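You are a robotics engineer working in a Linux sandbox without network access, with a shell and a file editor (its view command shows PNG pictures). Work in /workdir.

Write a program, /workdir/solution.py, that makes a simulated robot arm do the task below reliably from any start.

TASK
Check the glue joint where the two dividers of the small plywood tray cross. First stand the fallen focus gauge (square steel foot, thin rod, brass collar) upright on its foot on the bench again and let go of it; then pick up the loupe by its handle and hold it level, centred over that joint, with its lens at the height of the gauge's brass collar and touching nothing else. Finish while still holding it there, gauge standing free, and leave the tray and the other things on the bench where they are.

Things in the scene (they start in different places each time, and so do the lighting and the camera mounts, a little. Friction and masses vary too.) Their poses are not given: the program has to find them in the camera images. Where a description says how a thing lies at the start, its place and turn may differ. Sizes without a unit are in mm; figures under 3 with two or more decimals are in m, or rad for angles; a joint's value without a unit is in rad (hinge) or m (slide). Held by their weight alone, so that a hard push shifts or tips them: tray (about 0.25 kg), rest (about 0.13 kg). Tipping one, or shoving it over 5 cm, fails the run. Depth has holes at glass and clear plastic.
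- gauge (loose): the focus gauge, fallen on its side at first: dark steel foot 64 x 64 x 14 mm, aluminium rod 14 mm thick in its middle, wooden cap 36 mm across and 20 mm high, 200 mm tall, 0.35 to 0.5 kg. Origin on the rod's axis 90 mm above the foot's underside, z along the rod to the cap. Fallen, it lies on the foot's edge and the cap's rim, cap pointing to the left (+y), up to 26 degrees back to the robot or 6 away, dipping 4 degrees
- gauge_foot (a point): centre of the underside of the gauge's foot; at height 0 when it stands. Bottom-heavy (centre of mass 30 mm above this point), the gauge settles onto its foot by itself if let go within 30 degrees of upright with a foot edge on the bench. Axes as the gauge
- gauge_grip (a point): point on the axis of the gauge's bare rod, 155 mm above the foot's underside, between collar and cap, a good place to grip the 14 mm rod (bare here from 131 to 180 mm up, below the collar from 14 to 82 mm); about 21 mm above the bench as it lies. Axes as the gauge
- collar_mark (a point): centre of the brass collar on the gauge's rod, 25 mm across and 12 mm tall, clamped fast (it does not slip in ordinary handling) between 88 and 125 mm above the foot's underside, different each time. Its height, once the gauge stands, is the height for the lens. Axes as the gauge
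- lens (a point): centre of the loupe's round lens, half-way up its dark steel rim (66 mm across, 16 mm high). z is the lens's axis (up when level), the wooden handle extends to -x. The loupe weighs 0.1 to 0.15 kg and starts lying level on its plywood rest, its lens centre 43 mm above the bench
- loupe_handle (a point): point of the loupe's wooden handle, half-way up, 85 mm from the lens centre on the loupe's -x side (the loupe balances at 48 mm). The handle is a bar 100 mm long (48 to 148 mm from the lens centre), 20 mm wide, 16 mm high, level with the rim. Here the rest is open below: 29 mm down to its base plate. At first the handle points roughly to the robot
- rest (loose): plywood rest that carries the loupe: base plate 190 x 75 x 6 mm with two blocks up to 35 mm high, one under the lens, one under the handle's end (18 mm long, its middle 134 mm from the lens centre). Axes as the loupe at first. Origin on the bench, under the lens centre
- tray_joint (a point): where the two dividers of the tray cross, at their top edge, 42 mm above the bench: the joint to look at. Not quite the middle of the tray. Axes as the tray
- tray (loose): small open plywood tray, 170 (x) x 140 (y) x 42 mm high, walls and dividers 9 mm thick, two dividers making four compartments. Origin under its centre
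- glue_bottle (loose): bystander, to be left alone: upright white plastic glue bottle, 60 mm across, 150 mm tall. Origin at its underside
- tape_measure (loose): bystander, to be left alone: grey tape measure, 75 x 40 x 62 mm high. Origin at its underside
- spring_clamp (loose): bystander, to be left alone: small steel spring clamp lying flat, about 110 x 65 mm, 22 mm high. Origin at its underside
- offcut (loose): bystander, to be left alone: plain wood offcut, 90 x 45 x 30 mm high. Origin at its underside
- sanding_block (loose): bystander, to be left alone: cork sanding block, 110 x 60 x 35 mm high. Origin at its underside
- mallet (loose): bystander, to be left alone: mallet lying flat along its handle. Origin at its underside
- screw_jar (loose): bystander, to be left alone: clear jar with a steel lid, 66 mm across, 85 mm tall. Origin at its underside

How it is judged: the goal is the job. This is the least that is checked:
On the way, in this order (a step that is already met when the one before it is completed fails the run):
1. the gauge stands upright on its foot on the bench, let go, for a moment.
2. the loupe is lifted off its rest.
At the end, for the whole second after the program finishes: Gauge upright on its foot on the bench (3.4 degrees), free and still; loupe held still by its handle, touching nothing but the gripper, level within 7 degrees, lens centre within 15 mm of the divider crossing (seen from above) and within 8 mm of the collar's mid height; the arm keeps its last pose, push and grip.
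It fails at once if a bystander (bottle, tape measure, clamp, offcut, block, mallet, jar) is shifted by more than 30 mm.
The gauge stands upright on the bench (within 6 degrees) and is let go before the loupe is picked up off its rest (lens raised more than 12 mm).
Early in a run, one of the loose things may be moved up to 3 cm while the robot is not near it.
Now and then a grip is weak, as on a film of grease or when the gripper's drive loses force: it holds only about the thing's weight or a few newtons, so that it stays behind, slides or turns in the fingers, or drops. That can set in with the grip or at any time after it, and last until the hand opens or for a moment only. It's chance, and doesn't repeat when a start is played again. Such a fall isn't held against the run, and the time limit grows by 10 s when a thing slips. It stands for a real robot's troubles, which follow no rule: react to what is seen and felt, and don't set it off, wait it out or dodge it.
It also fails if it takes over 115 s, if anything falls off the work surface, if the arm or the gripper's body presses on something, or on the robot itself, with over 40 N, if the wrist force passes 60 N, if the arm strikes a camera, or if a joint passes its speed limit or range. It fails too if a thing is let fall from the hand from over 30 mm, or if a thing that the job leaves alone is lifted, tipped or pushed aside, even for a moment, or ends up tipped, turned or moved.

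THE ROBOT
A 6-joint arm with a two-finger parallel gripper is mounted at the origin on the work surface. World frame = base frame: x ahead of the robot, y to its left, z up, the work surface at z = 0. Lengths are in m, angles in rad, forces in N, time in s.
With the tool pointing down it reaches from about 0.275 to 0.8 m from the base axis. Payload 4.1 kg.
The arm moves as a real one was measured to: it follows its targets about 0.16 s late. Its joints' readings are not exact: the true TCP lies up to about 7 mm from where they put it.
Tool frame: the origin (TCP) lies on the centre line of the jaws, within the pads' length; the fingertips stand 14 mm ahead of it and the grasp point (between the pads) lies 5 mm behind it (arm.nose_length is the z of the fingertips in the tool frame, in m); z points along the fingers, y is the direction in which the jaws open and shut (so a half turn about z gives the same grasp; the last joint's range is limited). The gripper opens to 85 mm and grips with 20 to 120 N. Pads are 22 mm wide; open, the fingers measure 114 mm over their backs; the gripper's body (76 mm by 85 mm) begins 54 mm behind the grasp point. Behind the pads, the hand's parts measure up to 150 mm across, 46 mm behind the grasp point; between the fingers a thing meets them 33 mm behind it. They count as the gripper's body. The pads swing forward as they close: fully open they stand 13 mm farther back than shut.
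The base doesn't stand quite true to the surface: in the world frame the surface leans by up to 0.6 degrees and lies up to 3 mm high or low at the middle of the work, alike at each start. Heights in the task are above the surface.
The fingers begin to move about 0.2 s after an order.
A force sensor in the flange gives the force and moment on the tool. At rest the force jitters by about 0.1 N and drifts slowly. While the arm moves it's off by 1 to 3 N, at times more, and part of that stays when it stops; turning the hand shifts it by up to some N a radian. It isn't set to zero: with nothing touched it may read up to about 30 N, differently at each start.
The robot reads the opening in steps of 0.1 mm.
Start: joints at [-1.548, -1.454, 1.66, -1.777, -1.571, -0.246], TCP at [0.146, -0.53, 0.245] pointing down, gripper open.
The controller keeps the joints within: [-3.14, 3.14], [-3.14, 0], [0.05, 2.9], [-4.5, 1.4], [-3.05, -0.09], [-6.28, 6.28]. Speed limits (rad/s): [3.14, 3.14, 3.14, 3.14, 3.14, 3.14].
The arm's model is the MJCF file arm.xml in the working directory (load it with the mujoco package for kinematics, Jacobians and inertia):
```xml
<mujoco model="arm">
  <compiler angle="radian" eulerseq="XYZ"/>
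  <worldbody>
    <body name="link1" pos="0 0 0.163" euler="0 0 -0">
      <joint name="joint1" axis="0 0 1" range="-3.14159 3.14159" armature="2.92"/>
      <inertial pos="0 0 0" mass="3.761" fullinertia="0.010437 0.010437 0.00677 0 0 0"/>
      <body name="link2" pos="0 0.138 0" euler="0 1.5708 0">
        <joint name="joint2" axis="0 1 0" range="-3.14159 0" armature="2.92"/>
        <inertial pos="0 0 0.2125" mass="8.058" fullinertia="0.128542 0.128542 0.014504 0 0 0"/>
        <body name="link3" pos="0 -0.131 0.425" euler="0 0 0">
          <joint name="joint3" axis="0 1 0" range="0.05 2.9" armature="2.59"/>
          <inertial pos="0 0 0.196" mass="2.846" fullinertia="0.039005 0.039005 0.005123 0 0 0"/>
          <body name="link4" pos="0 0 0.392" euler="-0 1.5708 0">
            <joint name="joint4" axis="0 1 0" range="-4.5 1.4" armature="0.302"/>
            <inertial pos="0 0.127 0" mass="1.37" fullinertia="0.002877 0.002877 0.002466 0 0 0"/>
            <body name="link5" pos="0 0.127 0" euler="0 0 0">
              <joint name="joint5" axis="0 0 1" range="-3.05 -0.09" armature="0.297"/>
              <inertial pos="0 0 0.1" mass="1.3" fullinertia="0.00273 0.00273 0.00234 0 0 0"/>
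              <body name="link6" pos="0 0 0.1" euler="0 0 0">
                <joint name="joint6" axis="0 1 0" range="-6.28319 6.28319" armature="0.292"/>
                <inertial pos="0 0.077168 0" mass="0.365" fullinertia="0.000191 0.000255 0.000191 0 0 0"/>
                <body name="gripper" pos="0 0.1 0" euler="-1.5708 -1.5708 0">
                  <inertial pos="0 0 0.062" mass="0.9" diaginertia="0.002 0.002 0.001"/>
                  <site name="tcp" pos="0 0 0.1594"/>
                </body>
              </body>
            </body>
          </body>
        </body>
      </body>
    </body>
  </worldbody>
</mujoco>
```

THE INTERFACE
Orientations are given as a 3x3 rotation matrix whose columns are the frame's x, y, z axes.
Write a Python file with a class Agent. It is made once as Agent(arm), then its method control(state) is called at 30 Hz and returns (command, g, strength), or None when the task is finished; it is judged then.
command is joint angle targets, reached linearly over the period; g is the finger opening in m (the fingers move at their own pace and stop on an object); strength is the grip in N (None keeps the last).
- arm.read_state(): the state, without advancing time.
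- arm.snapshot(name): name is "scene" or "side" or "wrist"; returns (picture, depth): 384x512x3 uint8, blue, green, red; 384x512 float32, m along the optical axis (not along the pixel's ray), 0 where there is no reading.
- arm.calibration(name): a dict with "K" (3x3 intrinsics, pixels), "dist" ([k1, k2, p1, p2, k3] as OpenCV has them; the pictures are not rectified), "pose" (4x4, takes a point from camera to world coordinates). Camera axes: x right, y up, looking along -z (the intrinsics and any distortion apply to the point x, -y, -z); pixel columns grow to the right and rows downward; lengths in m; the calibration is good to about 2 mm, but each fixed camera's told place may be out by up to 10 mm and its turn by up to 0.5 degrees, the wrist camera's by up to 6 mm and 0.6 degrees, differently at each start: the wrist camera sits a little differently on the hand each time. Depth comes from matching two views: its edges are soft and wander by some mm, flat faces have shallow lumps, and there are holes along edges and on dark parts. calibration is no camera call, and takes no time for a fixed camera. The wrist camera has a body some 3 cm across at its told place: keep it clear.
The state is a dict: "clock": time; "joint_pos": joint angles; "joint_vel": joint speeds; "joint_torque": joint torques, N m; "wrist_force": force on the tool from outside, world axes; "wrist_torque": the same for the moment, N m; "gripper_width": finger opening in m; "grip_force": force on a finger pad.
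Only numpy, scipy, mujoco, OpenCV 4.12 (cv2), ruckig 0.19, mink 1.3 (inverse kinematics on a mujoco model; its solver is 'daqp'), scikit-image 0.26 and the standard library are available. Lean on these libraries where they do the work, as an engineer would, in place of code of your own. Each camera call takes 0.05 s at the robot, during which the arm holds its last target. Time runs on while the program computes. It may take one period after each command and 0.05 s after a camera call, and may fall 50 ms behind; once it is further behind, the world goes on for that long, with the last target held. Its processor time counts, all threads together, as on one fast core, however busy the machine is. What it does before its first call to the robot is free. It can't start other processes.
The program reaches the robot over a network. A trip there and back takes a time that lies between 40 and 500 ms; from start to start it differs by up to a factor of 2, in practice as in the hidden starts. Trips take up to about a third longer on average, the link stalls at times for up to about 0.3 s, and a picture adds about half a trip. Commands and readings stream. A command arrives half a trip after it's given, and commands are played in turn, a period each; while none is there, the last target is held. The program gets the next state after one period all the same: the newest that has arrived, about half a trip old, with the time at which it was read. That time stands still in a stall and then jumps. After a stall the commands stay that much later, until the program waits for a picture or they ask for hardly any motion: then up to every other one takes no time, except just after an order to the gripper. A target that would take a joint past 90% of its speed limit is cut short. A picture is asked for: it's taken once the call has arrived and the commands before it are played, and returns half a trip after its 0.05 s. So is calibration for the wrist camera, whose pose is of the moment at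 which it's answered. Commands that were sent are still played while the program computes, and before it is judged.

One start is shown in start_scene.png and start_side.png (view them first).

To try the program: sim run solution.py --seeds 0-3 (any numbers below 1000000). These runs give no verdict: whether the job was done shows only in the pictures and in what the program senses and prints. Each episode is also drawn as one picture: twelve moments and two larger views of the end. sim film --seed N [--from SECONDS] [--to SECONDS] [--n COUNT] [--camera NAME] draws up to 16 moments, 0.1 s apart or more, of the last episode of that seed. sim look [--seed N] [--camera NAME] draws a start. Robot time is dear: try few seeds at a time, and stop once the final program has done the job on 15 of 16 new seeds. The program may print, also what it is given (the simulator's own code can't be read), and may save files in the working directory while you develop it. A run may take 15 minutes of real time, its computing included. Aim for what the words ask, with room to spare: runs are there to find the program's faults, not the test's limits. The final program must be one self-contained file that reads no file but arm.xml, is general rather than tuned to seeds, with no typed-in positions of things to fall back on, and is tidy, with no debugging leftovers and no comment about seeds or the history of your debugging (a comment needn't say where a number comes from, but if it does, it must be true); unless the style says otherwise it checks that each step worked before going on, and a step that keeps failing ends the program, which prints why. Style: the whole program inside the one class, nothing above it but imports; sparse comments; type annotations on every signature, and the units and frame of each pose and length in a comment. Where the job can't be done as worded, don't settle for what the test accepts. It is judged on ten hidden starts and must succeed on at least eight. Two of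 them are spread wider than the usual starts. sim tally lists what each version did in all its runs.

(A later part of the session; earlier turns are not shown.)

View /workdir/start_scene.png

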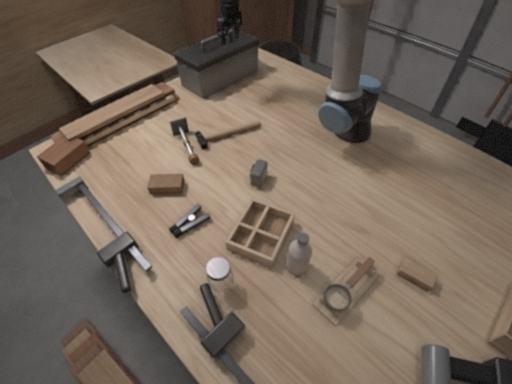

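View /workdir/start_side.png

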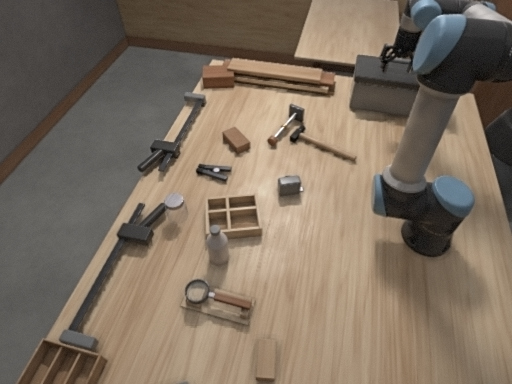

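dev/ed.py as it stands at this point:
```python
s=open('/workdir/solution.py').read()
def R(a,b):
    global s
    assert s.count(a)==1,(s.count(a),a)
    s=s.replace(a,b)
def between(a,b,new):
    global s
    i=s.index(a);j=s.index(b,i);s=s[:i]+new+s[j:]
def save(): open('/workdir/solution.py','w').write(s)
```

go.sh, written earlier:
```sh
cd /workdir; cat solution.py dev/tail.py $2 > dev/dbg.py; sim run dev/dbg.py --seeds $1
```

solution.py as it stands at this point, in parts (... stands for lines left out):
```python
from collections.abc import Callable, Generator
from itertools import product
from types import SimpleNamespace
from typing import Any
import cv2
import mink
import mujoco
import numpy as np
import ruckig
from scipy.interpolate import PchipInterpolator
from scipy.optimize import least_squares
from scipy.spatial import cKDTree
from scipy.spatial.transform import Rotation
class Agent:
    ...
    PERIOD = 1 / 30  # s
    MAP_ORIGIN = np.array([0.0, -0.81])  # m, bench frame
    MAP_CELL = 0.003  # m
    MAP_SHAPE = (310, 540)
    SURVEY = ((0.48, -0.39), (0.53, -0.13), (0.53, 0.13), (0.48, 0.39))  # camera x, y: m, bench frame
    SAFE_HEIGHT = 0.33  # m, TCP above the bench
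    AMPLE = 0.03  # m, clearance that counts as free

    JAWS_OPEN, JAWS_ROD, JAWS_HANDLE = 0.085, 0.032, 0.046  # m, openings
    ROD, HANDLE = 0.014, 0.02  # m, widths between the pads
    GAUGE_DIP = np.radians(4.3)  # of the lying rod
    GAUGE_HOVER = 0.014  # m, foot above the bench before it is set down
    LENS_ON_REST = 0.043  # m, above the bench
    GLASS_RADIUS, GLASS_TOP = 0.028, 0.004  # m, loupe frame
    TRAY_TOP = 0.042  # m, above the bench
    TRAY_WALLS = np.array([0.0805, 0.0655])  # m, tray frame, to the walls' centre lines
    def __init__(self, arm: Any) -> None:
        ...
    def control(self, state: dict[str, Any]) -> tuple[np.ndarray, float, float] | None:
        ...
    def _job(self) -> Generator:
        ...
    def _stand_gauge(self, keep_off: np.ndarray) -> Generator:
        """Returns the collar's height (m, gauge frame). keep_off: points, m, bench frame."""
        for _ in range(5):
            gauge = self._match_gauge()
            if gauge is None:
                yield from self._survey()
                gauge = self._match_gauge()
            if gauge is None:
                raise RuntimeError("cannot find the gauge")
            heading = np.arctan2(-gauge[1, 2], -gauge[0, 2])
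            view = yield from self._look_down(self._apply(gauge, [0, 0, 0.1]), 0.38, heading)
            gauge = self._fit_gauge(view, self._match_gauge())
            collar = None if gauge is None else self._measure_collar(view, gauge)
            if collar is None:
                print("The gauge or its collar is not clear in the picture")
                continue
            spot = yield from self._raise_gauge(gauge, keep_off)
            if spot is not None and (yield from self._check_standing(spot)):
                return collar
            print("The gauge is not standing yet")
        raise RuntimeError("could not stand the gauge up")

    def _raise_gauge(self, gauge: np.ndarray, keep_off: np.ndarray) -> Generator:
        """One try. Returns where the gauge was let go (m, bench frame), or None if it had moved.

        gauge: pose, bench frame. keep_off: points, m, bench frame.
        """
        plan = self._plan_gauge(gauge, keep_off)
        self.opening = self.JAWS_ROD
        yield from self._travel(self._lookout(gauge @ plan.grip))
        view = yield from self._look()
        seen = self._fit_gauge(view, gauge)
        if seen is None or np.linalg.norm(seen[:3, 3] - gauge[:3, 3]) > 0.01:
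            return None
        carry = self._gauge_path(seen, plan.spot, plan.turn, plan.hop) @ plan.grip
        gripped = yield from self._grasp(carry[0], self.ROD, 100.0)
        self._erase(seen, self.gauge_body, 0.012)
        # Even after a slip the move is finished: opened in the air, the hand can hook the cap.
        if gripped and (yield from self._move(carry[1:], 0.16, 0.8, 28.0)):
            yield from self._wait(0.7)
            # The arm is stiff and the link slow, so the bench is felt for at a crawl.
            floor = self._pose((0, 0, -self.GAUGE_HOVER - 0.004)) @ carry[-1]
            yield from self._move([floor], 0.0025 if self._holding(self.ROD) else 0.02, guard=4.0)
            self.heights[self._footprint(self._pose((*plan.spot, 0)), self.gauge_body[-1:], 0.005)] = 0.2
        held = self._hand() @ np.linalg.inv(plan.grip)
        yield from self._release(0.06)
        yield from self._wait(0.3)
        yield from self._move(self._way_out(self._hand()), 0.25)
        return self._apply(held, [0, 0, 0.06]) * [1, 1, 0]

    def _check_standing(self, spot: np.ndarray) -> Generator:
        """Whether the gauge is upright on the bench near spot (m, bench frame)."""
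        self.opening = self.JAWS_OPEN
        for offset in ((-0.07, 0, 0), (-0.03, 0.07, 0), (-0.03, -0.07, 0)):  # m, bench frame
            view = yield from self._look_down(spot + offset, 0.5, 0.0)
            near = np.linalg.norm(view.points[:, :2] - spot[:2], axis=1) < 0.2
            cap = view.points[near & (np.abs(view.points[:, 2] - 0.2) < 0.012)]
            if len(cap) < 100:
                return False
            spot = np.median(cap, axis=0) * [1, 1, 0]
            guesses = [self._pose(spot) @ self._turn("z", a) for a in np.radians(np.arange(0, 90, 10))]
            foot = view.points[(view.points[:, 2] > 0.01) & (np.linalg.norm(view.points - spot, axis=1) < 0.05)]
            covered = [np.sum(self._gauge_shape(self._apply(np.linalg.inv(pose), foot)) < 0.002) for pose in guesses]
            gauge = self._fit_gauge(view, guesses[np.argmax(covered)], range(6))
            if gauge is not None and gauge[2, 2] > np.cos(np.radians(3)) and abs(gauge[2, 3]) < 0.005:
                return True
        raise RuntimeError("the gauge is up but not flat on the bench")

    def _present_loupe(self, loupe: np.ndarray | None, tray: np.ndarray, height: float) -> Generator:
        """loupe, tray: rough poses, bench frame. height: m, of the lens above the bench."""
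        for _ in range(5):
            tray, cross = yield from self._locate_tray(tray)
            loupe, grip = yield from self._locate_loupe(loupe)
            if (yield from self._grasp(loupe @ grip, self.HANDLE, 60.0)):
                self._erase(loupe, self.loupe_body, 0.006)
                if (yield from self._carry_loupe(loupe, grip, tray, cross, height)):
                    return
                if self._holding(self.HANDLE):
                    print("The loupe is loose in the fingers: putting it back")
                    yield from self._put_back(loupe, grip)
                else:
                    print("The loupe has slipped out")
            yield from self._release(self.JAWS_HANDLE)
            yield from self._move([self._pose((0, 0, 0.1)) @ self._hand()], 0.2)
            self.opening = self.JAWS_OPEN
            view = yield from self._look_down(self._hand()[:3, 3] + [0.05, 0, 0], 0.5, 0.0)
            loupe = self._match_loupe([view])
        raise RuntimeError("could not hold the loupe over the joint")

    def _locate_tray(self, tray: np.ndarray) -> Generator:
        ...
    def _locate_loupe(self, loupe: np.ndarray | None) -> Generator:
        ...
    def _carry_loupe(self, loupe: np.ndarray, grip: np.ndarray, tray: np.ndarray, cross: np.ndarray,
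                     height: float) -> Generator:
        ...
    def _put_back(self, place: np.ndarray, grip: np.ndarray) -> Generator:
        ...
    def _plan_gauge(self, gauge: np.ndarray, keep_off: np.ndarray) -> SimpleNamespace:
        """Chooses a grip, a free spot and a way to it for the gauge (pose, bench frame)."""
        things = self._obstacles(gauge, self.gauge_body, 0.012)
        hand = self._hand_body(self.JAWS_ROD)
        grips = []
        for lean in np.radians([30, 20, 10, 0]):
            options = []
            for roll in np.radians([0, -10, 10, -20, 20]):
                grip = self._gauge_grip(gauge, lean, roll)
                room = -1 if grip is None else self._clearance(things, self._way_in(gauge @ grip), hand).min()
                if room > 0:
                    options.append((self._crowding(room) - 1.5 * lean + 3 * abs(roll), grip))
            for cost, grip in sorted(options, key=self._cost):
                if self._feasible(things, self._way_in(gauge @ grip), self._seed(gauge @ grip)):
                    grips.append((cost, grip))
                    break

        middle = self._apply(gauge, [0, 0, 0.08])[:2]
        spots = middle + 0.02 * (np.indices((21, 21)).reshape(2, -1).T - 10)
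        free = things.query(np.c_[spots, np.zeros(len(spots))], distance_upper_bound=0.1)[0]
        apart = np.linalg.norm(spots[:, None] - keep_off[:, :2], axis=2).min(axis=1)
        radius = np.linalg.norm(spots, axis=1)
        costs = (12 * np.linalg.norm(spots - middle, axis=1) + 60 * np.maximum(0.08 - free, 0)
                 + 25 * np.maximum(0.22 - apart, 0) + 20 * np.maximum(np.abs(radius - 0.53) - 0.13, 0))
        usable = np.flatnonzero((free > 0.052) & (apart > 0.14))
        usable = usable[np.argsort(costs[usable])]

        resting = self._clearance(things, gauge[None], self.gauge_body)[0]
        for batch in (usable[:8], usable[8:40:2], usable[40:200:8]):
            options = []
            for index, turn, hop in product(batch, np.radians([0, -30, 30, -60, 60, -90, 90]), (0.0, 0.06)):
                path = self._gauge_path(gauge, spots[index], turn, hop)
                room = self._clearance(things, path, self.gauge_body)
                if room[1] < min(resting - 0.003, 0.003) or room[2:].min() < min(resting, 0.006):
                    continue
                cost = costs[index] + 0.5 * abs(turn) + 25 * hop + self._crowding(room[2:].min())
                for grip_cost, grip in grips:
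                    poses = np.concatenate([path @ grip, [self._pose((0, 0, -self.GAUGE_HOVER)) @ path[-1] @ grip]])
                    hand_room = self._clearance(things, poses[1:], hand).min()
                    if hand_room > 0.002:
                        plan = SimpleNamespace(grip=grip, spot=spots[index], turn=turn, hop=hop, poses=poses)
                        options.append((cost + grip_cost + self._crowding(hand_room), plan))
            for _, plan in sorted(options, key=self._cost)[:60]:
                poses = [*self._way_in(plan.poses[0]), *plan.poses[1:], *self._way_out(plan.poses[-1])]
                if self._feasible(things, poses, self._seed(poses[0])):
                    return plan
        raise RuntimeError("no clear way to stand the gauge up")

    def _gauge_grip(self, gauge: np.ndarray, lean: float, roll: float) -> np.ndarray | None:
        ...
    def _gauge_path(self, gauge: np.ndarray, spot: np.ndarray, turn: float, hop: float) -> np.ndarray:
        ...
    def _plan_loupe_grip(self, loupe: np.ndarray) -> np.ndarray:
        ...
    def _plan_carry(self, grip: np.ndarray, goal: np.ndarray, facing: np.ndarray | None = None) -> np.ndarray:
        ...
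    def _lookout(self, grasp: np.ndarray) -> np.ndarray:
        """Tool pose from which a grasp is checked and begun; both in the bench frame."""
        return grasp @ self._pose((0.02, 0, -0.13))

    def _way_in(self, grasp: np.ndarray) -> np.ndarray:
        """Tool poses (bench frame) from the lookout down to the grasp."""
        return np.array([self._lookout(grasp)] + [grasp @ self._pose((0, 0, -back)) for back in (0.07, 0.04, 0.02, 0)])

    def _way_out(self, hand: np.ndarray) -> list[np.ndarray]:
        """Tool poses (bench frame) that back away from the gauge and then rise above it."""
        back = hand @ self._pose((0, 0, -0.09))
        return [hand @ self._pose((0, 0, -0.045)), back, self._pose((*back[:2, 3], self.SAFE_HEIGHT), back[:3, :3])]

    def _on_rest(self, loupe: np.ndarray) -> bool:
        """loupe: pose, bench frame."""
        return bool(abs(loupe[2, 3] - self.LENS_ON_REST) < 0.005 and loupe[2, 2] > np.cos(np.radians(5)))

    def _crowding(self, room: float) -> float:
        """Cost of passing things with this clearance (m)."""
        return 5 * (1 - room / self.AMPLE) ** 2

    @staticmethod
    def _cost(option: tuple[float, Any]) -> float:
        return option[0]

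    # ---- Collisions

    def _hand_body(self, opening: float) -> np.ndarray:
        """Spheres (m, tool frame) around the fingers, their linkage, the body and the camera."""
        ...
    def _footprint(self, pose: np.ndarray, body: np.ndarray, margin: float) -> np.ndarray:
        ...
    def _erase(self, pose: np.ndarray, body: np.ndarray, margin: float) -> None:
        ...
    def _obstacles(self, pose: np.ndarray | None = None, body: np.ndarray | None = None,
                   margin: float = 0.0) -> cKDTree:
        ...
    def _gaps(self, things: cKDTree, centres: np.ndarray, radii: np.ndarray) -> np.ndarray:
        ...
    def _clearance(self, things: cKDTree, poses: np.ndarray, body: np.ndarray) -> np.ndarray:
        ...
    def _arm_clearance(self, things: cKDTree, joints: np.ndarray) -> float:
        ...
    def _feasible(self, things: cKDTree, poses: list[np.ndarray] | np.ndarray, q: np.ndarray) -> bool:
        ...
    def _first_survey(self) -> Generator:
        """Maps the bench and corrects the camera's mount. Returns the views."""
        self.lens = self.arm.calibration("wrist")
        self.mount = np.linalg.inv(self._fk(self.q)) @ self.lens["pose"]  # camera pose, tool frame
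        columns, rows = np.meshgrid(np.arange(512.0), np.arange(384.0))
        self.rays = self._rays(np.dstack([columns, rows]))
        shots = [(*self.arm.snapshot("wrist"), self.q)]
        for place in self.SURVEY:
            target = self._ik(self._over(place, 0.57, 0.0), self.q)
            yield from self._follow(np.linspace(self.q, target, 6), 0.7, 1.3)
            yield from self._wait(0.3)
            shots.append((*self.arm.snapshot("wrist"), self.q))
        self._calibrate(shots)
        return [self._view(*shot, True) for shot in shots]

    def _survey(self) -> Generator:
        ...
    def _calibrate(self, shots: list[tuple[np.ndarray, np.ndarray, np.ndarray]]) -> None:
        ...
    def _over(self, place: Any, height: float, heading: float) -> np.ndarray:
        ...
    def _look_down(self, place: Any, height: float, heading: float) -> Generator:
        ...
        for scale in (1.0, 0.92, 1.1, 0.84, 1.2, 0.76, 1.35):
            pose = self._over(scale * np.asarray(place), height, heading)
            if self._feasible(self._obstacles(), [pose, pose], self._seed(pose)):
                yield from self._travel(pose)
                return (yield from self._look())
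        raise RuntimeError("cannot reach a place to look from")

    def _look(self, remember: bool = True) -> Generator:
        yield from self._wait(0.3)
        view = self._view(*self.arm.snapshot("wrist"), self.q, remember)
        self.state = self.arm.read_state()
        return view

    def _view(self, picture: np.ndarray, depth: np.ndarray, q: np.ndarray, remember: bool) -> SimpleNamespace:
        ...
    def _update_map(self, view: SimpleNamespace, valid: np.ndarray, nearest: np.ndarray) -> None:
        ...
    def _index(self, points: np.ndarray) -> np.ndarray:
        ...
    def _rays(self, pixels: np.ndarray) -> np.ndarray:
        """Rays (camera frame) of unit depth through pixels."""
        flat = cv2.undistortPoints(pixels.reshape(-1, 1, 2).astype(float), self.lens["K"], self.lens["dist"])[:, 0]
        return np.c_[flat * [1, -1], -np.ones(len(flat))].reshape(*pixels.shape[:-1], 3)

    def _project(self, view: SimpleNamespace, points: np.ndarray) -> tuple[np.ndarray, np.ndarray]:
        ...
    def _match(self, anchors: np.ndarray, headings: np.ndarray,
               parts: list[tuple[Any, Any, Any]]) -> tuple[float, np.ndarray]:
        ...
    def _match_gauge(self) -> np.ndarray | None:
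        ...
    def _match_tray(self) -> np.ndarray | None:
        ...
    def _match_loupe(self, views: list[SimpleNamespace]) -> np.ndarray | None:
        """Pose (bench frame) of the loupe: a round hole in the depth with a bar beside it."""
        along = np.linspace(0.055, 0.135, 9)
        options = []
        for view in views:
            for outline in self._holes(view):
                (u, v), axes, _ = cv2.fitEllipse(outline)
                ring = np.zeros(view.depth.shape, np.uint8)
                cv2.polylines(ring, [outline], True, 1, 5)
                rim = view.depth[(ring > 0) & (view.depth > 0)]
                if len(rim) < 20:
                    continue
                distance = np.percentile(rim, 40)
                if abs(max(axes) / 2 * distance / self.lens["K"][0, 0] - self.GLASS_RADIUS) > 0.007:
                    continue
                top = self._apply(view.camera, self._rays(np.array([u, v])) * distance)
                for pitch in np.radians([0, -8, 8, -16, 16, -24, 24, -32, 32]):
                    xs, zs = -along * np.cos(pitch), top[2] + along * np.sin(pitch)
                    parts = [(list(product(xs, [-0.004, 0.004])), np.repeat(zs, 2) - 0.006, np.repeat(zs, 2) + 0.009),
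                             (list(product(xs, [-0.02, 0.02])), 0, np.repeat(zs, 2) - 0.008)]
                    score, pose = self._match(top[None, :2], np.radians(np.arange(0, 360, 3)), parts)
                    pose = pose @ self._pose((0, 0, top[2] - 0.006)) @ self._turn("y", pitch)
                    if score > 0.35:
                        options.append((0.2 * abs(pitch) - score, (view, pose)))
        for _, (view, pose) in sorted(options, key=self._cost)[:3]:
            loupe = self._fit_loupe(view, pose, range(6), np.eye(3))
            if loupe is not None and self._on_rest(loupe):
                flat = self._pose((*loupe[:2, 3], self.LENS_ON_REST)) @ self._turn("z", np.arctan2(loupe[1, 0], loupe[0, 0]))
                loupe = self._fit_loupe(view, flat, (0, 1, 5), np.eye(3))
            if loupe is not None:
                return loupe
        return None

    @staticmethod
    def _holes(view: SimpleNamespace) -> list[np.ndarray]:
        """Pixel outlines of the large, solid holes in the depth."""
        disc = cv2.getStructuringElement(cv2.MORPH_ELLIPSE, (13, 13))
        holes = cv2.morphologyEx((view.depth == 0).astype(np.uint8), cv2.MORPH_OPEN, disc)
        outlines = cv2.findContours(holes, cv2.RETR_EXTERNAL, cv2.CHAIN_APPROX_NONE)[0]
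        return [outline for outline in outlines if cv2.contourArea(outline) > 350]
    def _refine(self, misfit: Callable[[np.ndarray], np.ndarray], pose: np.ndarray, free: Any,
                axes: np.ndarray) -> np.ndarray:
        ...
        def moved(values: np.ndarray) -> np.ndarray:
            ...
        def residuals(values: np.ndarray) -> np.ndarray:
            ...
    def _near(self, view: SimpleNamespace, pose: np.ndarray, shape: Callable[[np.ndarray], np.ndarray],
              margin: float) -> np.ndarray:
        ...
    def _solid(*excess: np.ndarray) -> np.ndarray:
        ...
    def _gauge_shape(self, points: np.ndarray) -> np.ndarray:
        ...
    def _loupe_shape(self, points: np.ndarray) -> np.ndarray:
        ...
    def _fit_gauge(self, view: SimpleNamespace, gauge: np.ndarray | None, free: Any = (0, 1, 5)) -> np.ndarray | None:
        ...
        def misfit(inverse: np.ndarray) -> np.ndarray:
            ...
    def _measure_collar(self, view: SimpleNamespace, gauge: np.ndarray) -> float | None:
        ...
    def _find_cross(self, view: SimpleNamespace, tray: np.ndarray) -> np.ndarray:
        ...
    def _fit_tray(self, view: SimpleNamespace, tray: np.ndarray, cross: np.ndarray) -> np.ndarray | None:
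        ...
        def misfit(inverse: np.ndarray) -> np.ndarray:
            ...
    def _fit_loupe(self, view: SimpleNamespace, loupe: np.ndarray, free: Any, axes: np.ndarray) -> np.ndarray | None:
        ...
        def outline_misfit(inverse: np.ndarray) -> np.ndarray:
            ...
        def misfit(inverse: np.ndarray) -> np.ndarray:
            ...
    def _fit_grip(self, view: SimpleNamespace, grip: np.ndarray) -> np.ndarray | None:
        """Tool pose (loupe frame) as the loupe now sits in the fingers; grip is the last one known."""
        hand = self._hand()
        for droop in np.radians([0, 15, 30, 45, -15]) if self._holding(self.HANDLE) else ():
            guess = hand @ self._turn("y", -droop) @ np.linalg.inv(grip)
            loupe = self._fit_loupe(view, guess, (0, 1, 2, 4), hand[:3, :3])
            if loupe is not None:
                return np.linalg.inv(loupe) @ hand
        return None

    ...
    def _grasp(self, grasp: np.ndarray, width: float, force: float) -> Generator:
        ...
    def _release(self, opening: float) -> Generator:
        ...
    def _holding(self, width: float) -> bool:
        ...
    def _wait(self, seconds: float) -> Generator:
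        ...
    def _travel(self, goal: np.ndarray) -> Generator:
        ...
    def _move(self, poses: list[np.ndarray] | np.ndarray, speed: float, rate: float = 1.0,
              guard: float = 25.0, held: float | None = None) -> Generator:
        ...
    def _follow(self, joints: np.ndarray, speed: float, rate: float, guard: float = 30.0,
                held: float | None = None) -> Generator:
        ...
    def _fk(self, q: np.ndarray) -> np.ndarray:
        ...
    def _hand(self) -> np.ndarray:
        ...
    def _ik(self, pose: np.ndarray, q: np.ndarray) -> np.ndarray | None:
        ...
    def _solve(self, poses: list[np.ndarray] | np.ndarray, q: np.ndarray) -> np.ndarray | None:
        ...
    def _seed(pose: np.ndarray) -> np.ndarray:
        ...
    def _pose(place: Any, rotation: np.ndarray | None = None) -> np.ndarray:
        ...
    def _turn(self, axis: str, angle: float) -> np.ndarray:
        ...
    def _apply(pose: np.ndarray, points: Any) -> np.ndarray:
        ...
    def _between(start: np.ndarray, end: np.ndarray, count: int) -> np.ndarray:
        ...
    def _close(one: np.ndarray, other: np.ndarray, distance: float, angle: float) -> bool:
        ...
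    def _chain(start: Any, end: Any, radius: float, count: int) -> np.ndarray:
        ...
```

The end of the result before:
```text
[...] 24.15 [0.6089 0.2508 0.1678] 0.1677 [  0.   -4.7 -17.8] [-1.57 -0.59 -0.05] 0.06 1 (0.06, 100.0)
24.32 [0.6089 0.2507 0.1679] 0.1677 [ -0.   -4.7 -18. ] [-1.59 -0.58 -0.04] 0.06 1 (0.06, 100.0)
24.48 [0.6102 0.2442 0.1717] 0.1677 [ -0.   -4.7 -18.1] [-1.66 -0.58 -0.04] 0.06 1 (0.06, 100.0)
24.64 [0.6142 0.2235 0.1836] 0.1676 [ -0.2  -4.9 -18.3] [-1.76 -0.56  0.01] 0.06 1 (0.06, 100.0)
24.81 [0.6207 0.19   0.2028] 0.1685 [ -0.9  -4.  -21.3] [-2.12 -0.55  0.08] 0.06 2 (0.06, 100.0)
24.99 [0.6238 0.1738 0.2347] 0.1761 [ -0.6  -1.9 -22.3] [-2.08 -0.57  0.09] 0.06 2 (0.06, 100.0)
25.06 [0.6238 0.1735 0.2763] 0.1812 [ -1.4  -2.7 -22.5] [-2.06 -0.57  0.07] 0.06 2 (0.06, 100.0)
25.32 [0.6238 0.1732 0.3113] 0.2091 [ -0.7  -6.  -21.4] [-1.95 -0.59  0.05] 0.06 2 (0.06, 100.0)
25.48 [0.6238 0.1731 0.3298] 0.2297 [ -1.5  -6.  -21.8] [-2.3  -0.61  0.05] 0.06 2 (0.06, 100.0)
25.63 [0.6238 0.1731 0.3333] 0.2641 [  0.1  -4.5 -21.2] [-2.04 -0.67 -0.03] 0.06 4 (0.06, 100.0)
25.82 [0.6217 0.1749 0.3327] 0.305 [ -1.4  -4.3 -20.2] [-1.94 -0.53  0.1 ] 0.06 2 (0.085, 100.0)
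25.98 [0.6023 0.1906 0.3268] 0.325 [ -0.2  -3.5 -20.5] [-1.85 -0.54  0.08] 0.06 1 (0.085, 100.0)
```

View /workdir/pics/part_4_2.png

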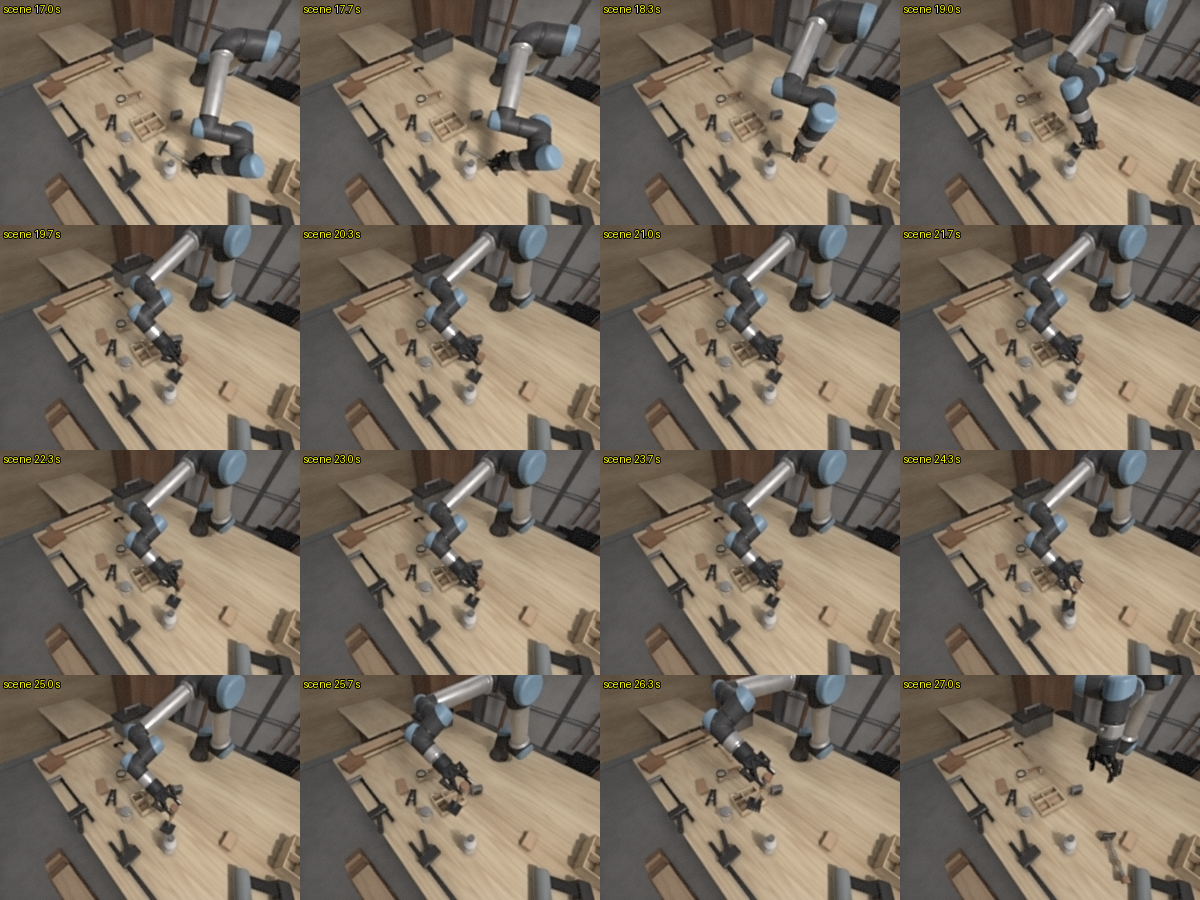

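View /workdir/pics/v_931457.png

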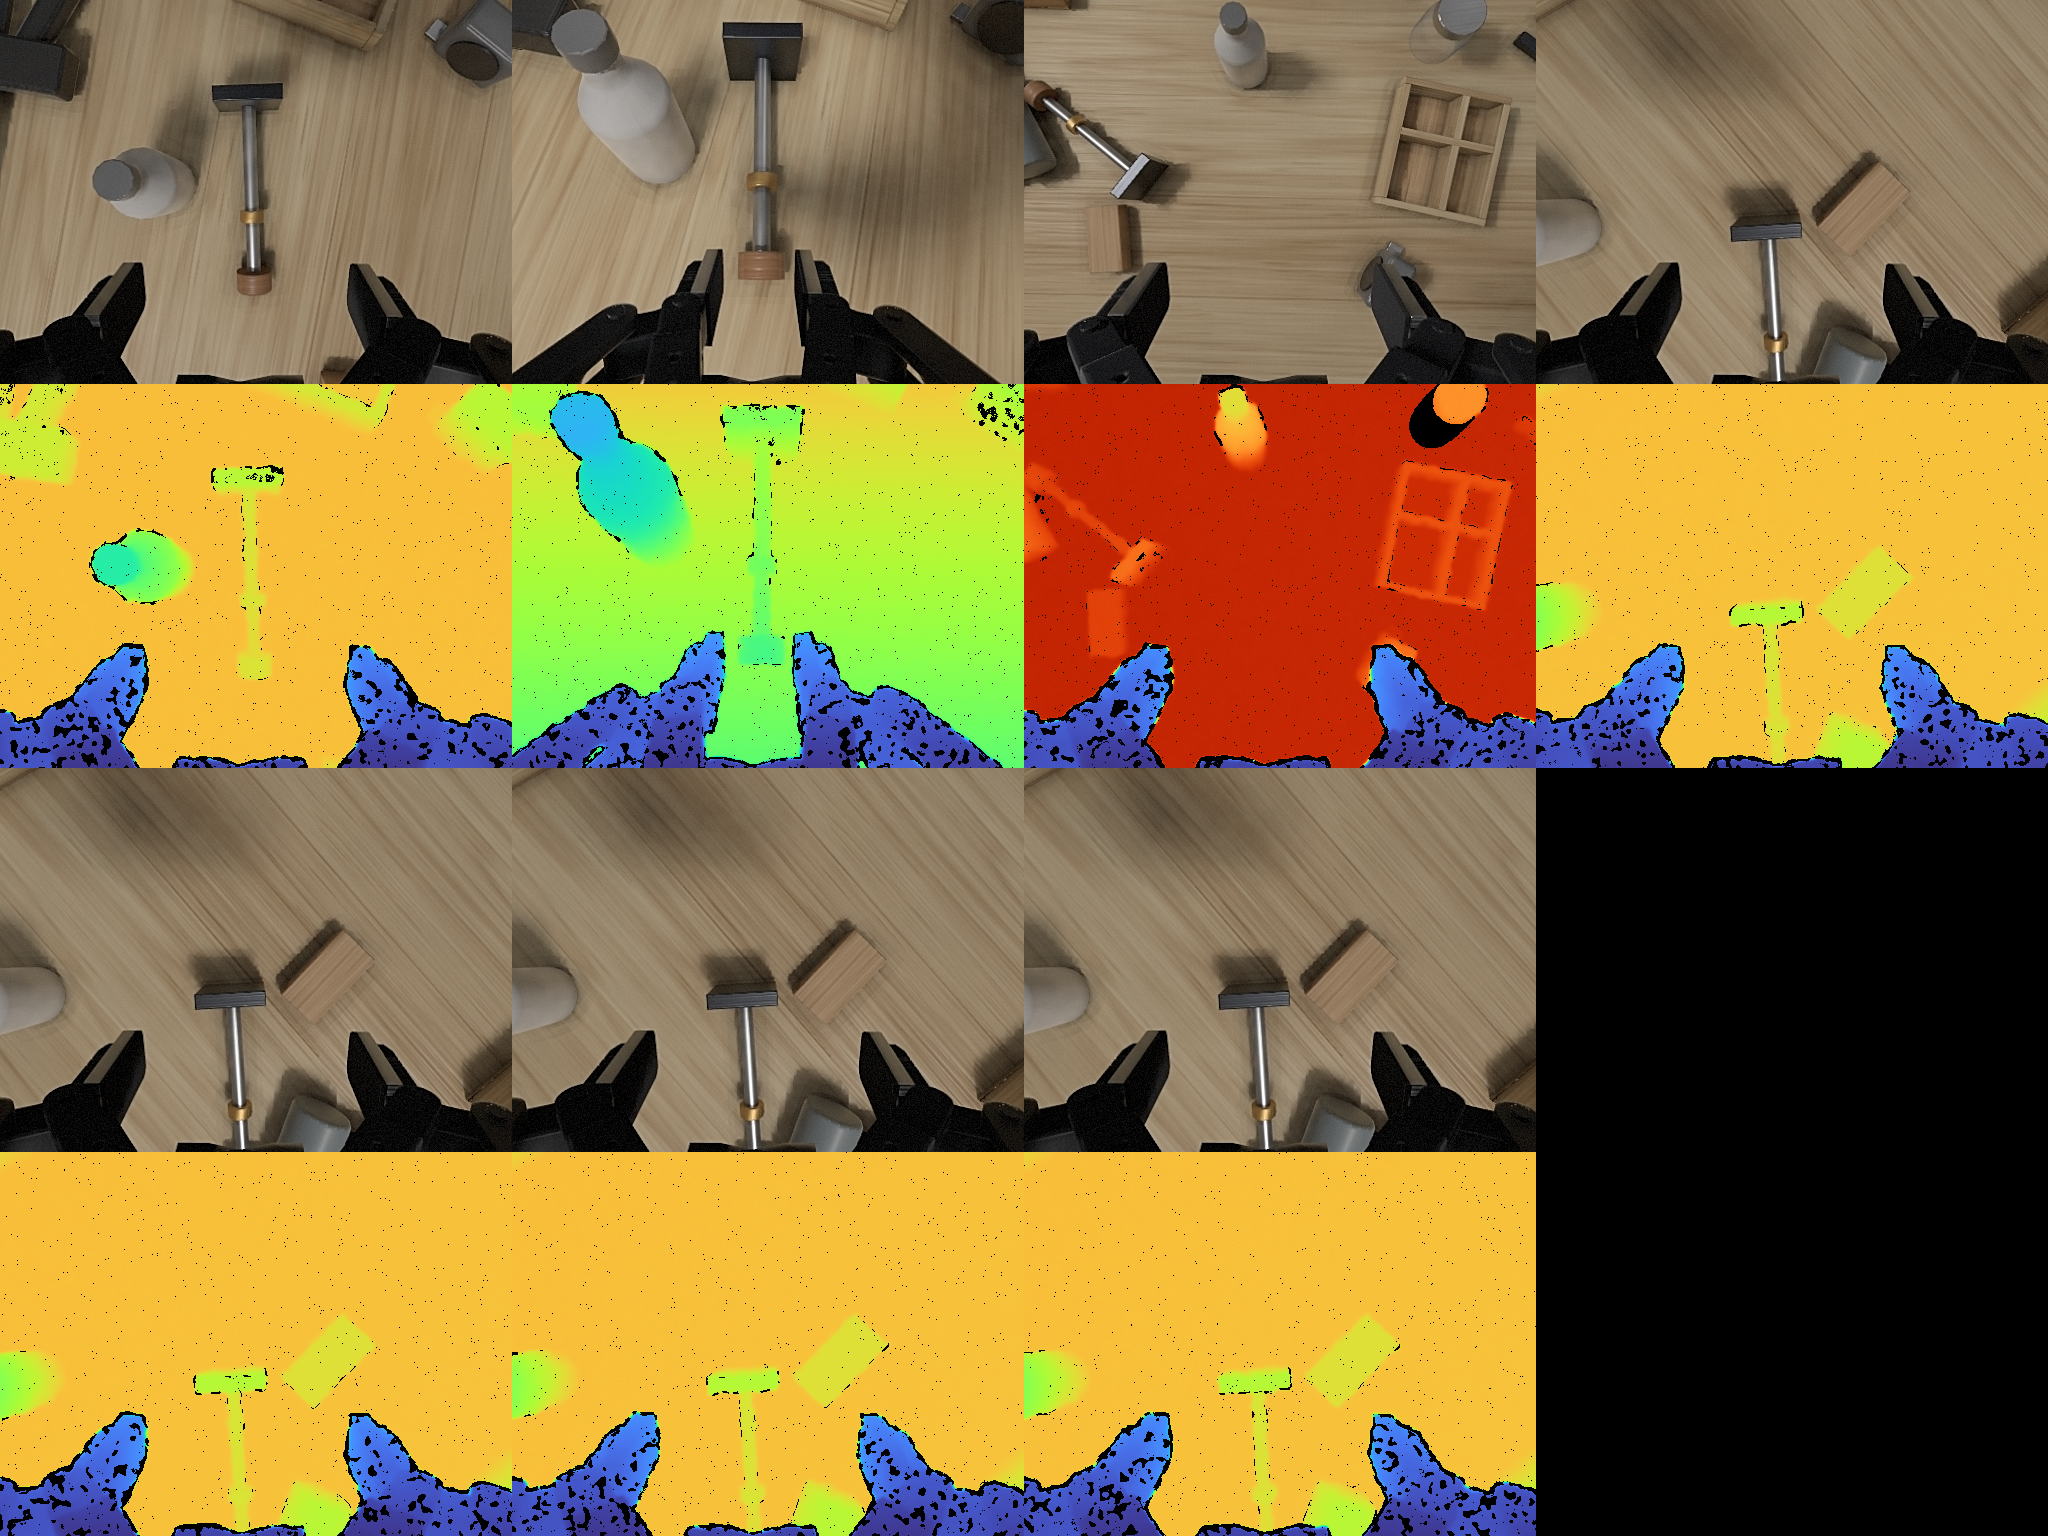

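```bash
cd /workdir; cat > dev/e4.py <<'E'
from ed import *
R("JAWS_OPEN, JAWS_ROD, JAWS_HANDLE = 0.085, 0.032, 0.046","JAWS_OPEN, JAWS_ROD, JAWS_CAP, JAWS_HANDLE = 0.085, 0.032, 0.056, 0.046")
between("        # Even after a slip the move","    def _check_standing",
'''        # Even after a slip the move is finished: opened in the air, the hand can hook the cap.
        if not (gripped and (yield from self._move(carry[1:], 0.16, 0.8, 28.0))):
            yield from self._release(self.JAWS_CAP)
            yield from self._move([self._lookout(self._hand())], 0.15)
            return self._apply(seen, [0, 0, 0.08]) * [1, 1, 0]
        way_out = self._way_out(carry[-1])
        if self._holding(self.ROD):
            # The arm is stiff and the link slow, so the bench is felt for at a crawl.
            yield from self._wait(0.7)
            yield from self._move(way_out[:1], 0.0025, guard=4.0)
        yield from self._release(self.JAWS_CAP)
        yield from self._move(way_out[:1], 0.02)
        yield from self._wait(0.4)
        yield from self._move(way_out[1:2], 0.1)
        yield from self._move(way_out[2:], 0.3)
        self.heights[self._footprint(self._pose((*plan.spot, 0)), self.gauge_body[-1:], 0.005)] = 0.2
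        return np.r_[plan.spot, 0]

''')
between("    def _way_out","    def _on_rest",
'''    def _way_out(self, hover: np.ndarray) -> np.ndarray:
        """Tool poses that sink clear of the cap, back away level and rise; all in the bench frame.

        hover: tool pose that holds the gauge upright above the bench.
        """
        poses = np.tile(hover, (4, 1, 1))
        poses[:, 2, 3] -= self.GAUGE_HOVER + 0.004
        poses[1:, :2, 3] -= 0.075 * hover[:2, 2] / np.linalg.norm(hover[:2, 2])
        poses[2:, 2, 3] = 0.23, self.SAFE_HEIGHT
        return poses

''')
between("                    poses = np.concatenate([path @ grip","                    if hand_room >",
'''                    poses = np.concatenate([path @ grip, self._way_out(path[-1] @ grip)])
                    hand_room = min(self._clearance(things, poses[1:-4], hand).min(),
                                    self._clearance(things, poses[-4:], opened).min())
''')
R("        hand = self._hand_body(self.JAWS_ROD)\n","        hand, opened = self._hand_body(self.JAWS_ROD), self._hand_body(self.JAWS_CAP)\n")
R("[*self._way_in(plan.poses[0]), *plan.poses[1:], *self._way_out(plan.poses[-1])]","[*self._way_in(plan.poses[0]), *plan.poses[1:]]")
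between("    def _over","    def _look(self",
'''    def _over(self, place: Any, height: float, heading: float, inboard: float = 0.0) -> np.ndarray:
        """Tool pose that aims the camera from height (m) at place (m); all in the bench frame.

        inboard: m, how much nearer the base than place the camera is.
        """
        outward = np.r_[place[:2], 0] / np.linalg.norm(place[:2])
        tilt = Rotation.from_rotvec(np.arctan2(inboard, height) * np.cross(outward, [0, 0, 1])).as_matrix()
        camera = self._pose(np.r_[place[:2], height] - inboard * outward, tilt) @ self._turn("z", heading - np.pi / 2)
        return camera @ np.linalg.inv(self.mount)

    def _look_down(self, place: Any, height: float, heading: float) -> Generator:
        """Returns a view of place (m, bench frame) from height (m), as nearly overhead as the arm can get."""
        things = self._obstacles()
        for inboard in (0.0, 0.04, -0.04, 0.08, -0.08, 0.13, -0.13, 0.2):  # m
            pose = self._over(place, height, heading, inboard)
            if self._feasible(things, [pose, pose], self._seed(pose)):
                yield from self._travel(pose)
                return (yield from self._look())
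        raise RuntimeError("cannot reach a place to look from")

''')
R("""        for _ in range(5):
            gauge = self._match_gauge()""","""        for attempt in range(5):
            gauge = self._match_gauge()""")
R("[0, 0, 0.1]), 0.38, heading)","[0, 0, 0.1]), 0.38 + 0.02 * attempt, heading)")
between("            for outline in self._holes(view):\n                (u, v)","                for pitch in np.radians([0, -8","            for top in self._lenses(view):\n")
R('''    @staticmethod
    def _holes(''','''    def _lenses(self, view: SimpleNamespace) -> list[np.ndarray]:
        """Centres (m, bench frame), level with their rims, of the holes in the depth that are the lens's size."""
        centres = []
        for outline in self._holes(view):
            pixel, axes, _ = cv2.fitEllipse(outline)
            ring = cv2.polylines(np.zeros(view.depth.shape, np.uint8), [outline], True, 1, 5)
            rim = view.depth[(ring > 0) & (view.depth > 0)]
            distance = np.percentile(rim, 40) if len(rim) else 0.0
            if abs(max(axes) / 2 * distance / self.optics["K"][0, 0] - self.GLASS_RADIUS) < 0.007:
                centres.append(self._apply(view.camera, self._rays(np.array(pixel)) * distance))
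        return centres

    @staticmethod
    def _holes(''')
between("        hand = self._hand()\n        for droop","            if loupe is not None:\n                return np.linalg.inv",
'''        hand = self._hand()
        guesses = [np.linalg.inv(grip)]
        for top, sunk in product(self._lenses(view), (0.0, 0.012)):  # sunk: m, handle ahead of the TCP
            x, _, z = self._apply(np.linalg.inv(hand), top) + [0, 0, 0.006]
            guesses.append(self._pose((x, 0, z)) @ self._turn("y", -np.arctan2(z - sunk, x)) @ self._turn("x", np.pi))
        for guess in guesses if self._holding(self.HANDLE) else ():
            loupe = self._fit_loupe(view, hand @ guess, (0, 1, 2, 4), hand[:3, :3])
''')
import ed
ed.s=ed.s.replace('self.lens[','self.optics[').replace('self.lens =','self.optics =')
save()
E
python3 dev/e4.py; sed -i 's/s\.lens/s.optics/' dev/tail.py; sed -i 's/a\.lens/a.optics/' dev/stress.py
OMP_NUM_THREADS=1 OPENBLAS_NUM_THREADS=1 python3 dev/stress.py > dev/s.txt; grep -c lean dev/s.txt; grep -E 'FAIL|lean -?0|t [1-9]' dev/s.txt
sed -i '$d' dev/i2.py; echo "MODES={931457:('_grasp',150,.0141,999),949771:('none',-2,0,0),972831:('_grasp',100,.0141,999),963284:('_grasp',25,.0141,999)}" >> dev/i2.py
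cat dev/inj.py dev/i2.py > dev/i1.py; bash dev/go.sh 2,3,4,6 dev/i1.py | grep -vE 'measure_collar|drawn'
```

```text
112
seed 2: ran (47.44 s, 2.53 s of it while the program computed)
  peaks (forces smoothed over 0.04 s; joint_speed as a share of its limit): {'wrist_N': 6.72, 'joint_speed': 0.44}
  printed:
    inject ('_grasp', 150, 0.0141, 999)
      7.2 match_loupe: p[ 0.5904 -0.2309  0.043 ] x[ 0.956 -0.292  0.   ] z[0. 0. 1.]
     11.1 fit_gauge: p[0.6437 0.1953 0.033 ] x[-0.014  0.074  0.997] z[-0.192  0.978 -0.075]
     11.1 plan_gauge: spot[0.6083 0.2535] turn 0 hop 0.0 grip p[0.0017 0.     0.1537] x[ 0.5    0.    -0.866] z[-0.866  0.    -0.5  ]
     13.5 fit_gauge: p[0.6434 0.1961 0.033 ] x[-0.014  0.074  0.997] z[-0.19   0.979 -0.075]
     17.2 grasp: True w 0.0107 gf 98
     23.5 move: False w 0.0141 gf 1
     28.5 raise_gauge: [0.6083 0.2535 0.    ]
     30.4 fit_gauge: p[ 0.6329  0.247  -0.0001] x[ 0.948  0.317 -0.   ] z[-0.002  0.006  1.   ]
     30.4 check_standing: True
     32.3 locate_tray: p[0.5944 0.0354 0.    ] x[ 0.977 -0.215  0.   ] z[0. 0. 1.] | [ 0.0144 -0.0115]
     34.3 match_loupe: p[ 0.5883 -0.2302  0.043 ] x[ 0.95  -0.313  0.   ] z[0. 0. 1.]
     38.2 grasp: True w 0.0189 gf 59
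     39.8 fit_grip: p[-0.0672 -0.0005 -0.0017] x[1. 0. 0.] z[ 0. -0. -1.] w 0.0189 gf 58
     39.8 plan_carry: route top 0.124 end p[0.6059 0.021  0.1238] x[ 0.95  -0.313 -0.   ] z[-0. -0.  1.]
     43.2 fit_grip: p[-0.0672 -0.0005 -0.0017] x[1.    0.    0.001] z[ 0.001 -0.    -1.   ] w 0.0189 gf 58
     44.5 fit_grip: p[-0.0672 -0.0006 -0.0017] x[ 1.     0.    -0.001] z[-0.001 -0.    -1.   ] w 0.0189 gf 58
     45.2 fit_grip: p[-0.0672 -0.0006 -0.0017] x[1. 0. 0.] z[ 0. -0. -1.] w 0.0189 gf 58
     45.2 carry_loupe: True
    Done: gauge standing, lens held over the joint 124 mm above the bench
    key 931457 mount [ 0.0041 -0.0008  0.0001] clock 44.7667
seed 3: ran (84.48 s, 3.41 s of it while the program computed)
  peaks (forces smoothed over 0.04 s; joint_speed as a share of its limit): {'wrist_N': 25.59, 'joint_speed': 0.44}
  printed:
    inject ('none', -2, 0, 0)
      8.4 match_loupe: p[ 0.5325 -0.232   0.043 ] x[ 0.978 -0.208  0.   ] z[0. 0. 1.]
     13.2 fit_gauge: p[0.5089 0.2726 0.033 ] x[0.003 0.075 0.997] z[ 0.042  0.996 -0.075]
     13.2 plan_gauge: spot[0.4923 0.3523] turn 0 hop 0.0 grip p[0.0017 0.     0.1537] x[ 0.5    0.    -0.866] z[-0.866  0.    -0.5  ]
     15.5 fit_gauge: p[0.508  0.2733 0.033 ] x[0.004 0.075 0.997] z[ 0.048  0.996 -0.075]
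     19.3 grasp: True w 0.0107 gf 98
     30.4 move: False w 0.0107 gf 98
     34.9 raise_gauge: [0.4923 0.3523 0.    ]
     37.3 fit_gauge: p[ 0.4939  0.352  -0.    ] x[ 0.998 -0.068 -0.   ] z[-0.    -0.007  1.   ]
     37.3 check_standing: True
     39.8 locate_tray: p[ 0.6797 -0.0122  0.    ] x[ 0.943 -0.333  0.   ] z[0. 0. 1.] | [ 0.0131 -0.0119]
     42.0 match_loupe: p[ 0.5325 -0.234   0.043 ] x[ 0.975 -0.221  0.   ] z[0. 0. 1.]
     46.4 grasp: True w 0.0189 gf 59
     49.6 fit_grip: p[-0.0679 -0.0004 -0.002 ] x[0.902 0.    0.431] z[ 0.431 -0.    -0.902] w 0.0189 gf 59
     49.6 plan_carry: route top 0.099 end p[ 0.6881 -0.0277  0.099 ] x[ 0.975 -0.221 -0.   ] z[-0.  0.  1.]
     53.0 fit_grip: p[-0.0632  0.0002 -0.0172] x[0.804 0.    0.594] z[ 0.594 -0.    -0.804] w 0.0188 gf 62
     53.0 carry_loupe: False
    The loupe is loose in the fingers: putting it back
     55.0 fit_grip: p[-0.0631  0.0002 -0.0174] x[0.803 0.    0.596] z[ 0.596 -0.    -0.803] w 0.0188 gf 62
     55.0 plan_carry: route top 0.123 end p[ 0.5325 -0.234   0.083 ] x[ 0.975 -0.221 -0.   ] z[-0.  0.  1.]
     58.5 fit_grip: p[-0.0631  0.0002 -0.0173] x[0.802 0.    0.597] z[ 0.597 -0.    -0.802] w 0.0188 gf 62
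     61.0 move: False w 0.0188 gf 65
     61.0 put_back: None
     65.2 match_loupe: p[ 0.5348 -0.2332  0.043 ] x[ 0.974 -0.226  0.   ] z[0. 0. 1.]
     67.5 locate_tray: p[ 0.6799 -0.0118  0.    ] x[ 0.943 -0.333  0.   ] z[0. 0. 1.] | [ 0.013  -0.0118]
     69.8 match_loupe: p[ 0.5359 -0.2348  0.043 ] x[ 0.97  -0.243  0.   ] z[0. 0. 1.]
     74.0 grasp: True w 0.0189 gf 59
     75.7 fit_grip: p[-0.0677 -0.0003 -0.0017] x[ 1.    -0.    -0.001] z[-0.001 -0.    -1.   ] w 0.0189 gf 59
     75.7 plan_carry: route top 0.099 end p[ 0.6883 -0.0272  0.099 ] x[ 0.97  -0.243  0.   ] z[0. 0. 1.]
     79.3 fit_grip: p[-0.0677 -0.0003 -0.0016] x[1. 0. 0.] z[ 0. -0. -1.] w 0.0189 gf 59
     80.7 fit_grip: p[-0.0677 -0.0003 -0.0017] x[1.    0.    0.001] z[ 0.001 -0.    -1.   ] w 0.0189 gf 59
     81.6 fit_grip: p[-0.0677 -0.0003 -0.0016] x[ 1. -0. -0.] z[-0. -0. -1.] w 0.0189 gf 59
     81.6 carry_loupe: True
    Done: gauge standing, lens held over the joint 99 mm above the bench
    key 949771 mount [-0.0009 -0.0002  0.0034] clock 81.025
seed 4: ran (49.86 s, 2.19 s of it while the program computed)
  peaks (forces smoothed over 0.04 s; joint_speed as a share of its limit): {'wrist_N': 5.57, 'joint_speed': 0.44}
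  printed:
    inject ('_grasp', 100, 0.0141, 999)
      8.1 match_loupe: p[ 0.614  -0.3286  0.043 ] x[ 0.937 -0.349  0.   ] z[0. 0. 1.]
     12.6 fit_gauge: p[0.5069 0.2408 0.033 ] x[0.023 0.071 0.997] z[ 0.302  0.95  -0.075]
     12.6 plan_gauge: spot[0.5311 0.3368] turn 0 hop 0.0 grip p[0.0017 0.     0.1537] x[ 0.5    0.    -0.866] z[-0.866  0.    -0.5  ]
     15.0 fit_gauge: p[0.5071 0.2407 0.033 ] x[0.023 0.072 0.997] z[ 0.299  0.951 -0.075]
     18.8 grasp: True w 0.0107 gf 98
     23.7 move: False w 0.0141 gf 2
     29.0 raise_gauge: [0.5311 0.3368 0.    ]
     31.3 fit_gauge: p[0.5606 0.2992 0.0003] x[1.    0.026 0.001] z[-0.001  0.007  1.   ]
     31.3 check_standing: True
     33.4 locate_tray: p[0.5578 0.1107 0.    ] x[0.971 0.241 0.   ] z[0. 0. 1.] | [ 0.0142 -0.0121]
     36.0 match_loupe: p[ 0.6144 -0.3302  0.043 ] x[ 0.933 -0.359  0.   ] z[0. 0. 1.]
     39.9 grasp: True w 0.0189 gf 59
     41.6 fit_grip: p[-0.0676 -0.0006 -0.0025] x[ 1. -0.  0.] z[ 0. -0. -1.] w 0.0189 gf 59
     41.6 plan_carry: route top 0.124 end p[0.5746 0.1024 0.1243] x[ 0.933 -0.359  0.   ] z[ 0. -0.  1.]
     46.3 fit_grip: p[-0.0676 -0.0006 -0.0024] x[ 1.    -0.    -0.001] z[-0.001 -0.    -1.   ] w 0.0189 gf 59
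     47.2 fit_grip: p[-0.0676 -0.0006 -0.0025] x[ 1. -0. -0.] z[-0. -0. -1.] w 0.0189 gf 59
     47.2 carry_loupe: True
    Done: gauge standing, lens held over the joint 124 mm above the bench
    key 972831 mount [-0.0014  0.     -0.0043] clock 46.6167
seed 6: ran (80.78 s, 3.12 s of it while the program computed)
  peaks (forces smoothed over 0.04 s; joint_speed as a share of its limit): {'wrist_N': 16.48, 'joint_speed': 0.45}
  printed:
    inject ('_grasp', 25, 0.0141, 999)
      8.0 match_loupe: p[0.5189 0.2998 0.043 ] x[0.969 0.249 0.   ] z[0. 0. 1.]
     12.6 fit_gauge: p[ 0.476 -0.298  0.033] x[-0.005  0.075  0.997] z[-0.063  0.995 -0.075]
     12.6 plan_gauge: spot[ 0.471  -0.2184] turn -30 hop 0.0 grip p[0.0074 0.0027 0.1623] x[ 0.163  0.059 -0.985] z[-0.925 -0.337 -0.174]
     15.0 fit_gauge: p[ 0.4756 -0.2984  0.033 ] x[-0.005  0.075  0.997] z[-0.064  0.995 -0.075]
     18.9 grasp: True w 0.0101 gf 99
     33.6 raise_gauge: [ 0.471  -0.2184  0.    ]
     36.1 check_standing: False
    The gauge is not standing yet
     39.4 fit_gauge: p[ 0.4761 -0.2382  0.033 ] x[0.006 0.075 0.997] z[ 0.085  0.994 -0.075]
     39.4 plan_gauge: spot[ 0.4829 -0.1587] turn 0 hop 0.0 grip p[0.0017 0.     0.1537] x[ 0.5    0.    -0.866] z[-0.866  0.    -0.5  ]
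     41.6 fit_gauge: p[ 0.4768 -0.2389  0.033 ] x[0.006 0.075 0.997] z[ 0.078  0.994 -0.075]
     45.5 grasp: True w 0.0108 gf 98
     55.6 move: False w 0.0108 gf 99
     60.2 raise_gauge: [ 0.4829 -0.1587  0.    ]
     62.6 fit_gauge: p[ 0.4842 -0.1613  0.0007] x[ 0.999 -0.038  0.025] z[-0.025  0.011  1.   ]
     62.6 check_standing: True
     64.8 locate_tray: p[0.5517 0.1043 0.    ] x[0.962 0.272 0.   ] z[0. 0. 1.] | [ 0.0141 -0.012 ]
     66.8 match_loupe: p[0.5193 0.2977 0.043 ] x[0.96  0.279 0.   ] z[0. 0. 1.]
     70.9 grasp: True w 0.0190 gf 59
     72.7 fit_grip: p[-0.0678  0.0006 -0.0029] x[1. 0. 0.] z[ 0. -0. -1.] w 0.0189 gf 59
     72.7 plan_carry: route top 0.095 end p[0.5685 0.0966 0.0905] x[0.96  0.279 0.   ] z[0. 0. 1.]
     75.9 fit_grip: p[-0.0678  0.0006 -0.0028] x[ 1.  0. -0.] z[-0. -0. -1.] w 0.0189 gf 59
     77.2 fit_grip: p[-0.0678  0.0006 -0.0028] x[ 1.     0.    -0.001] z[-0.001 -0.    -1.   ] w 0.0189 gf 59
     78.1 fit_grip: p[-0.0678  0.0006 -0.0028] x[1. 0. 0.] z[ 0. -0. -1.] w 0.0189 gf 58
     78.1 carry_loupe: True
    Done: gauge standing, lens held over the joint 91 mm above the bench
    key 963284 mount [-0.0003 -0.0018  0.0051] clock 77.525
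4 run
```

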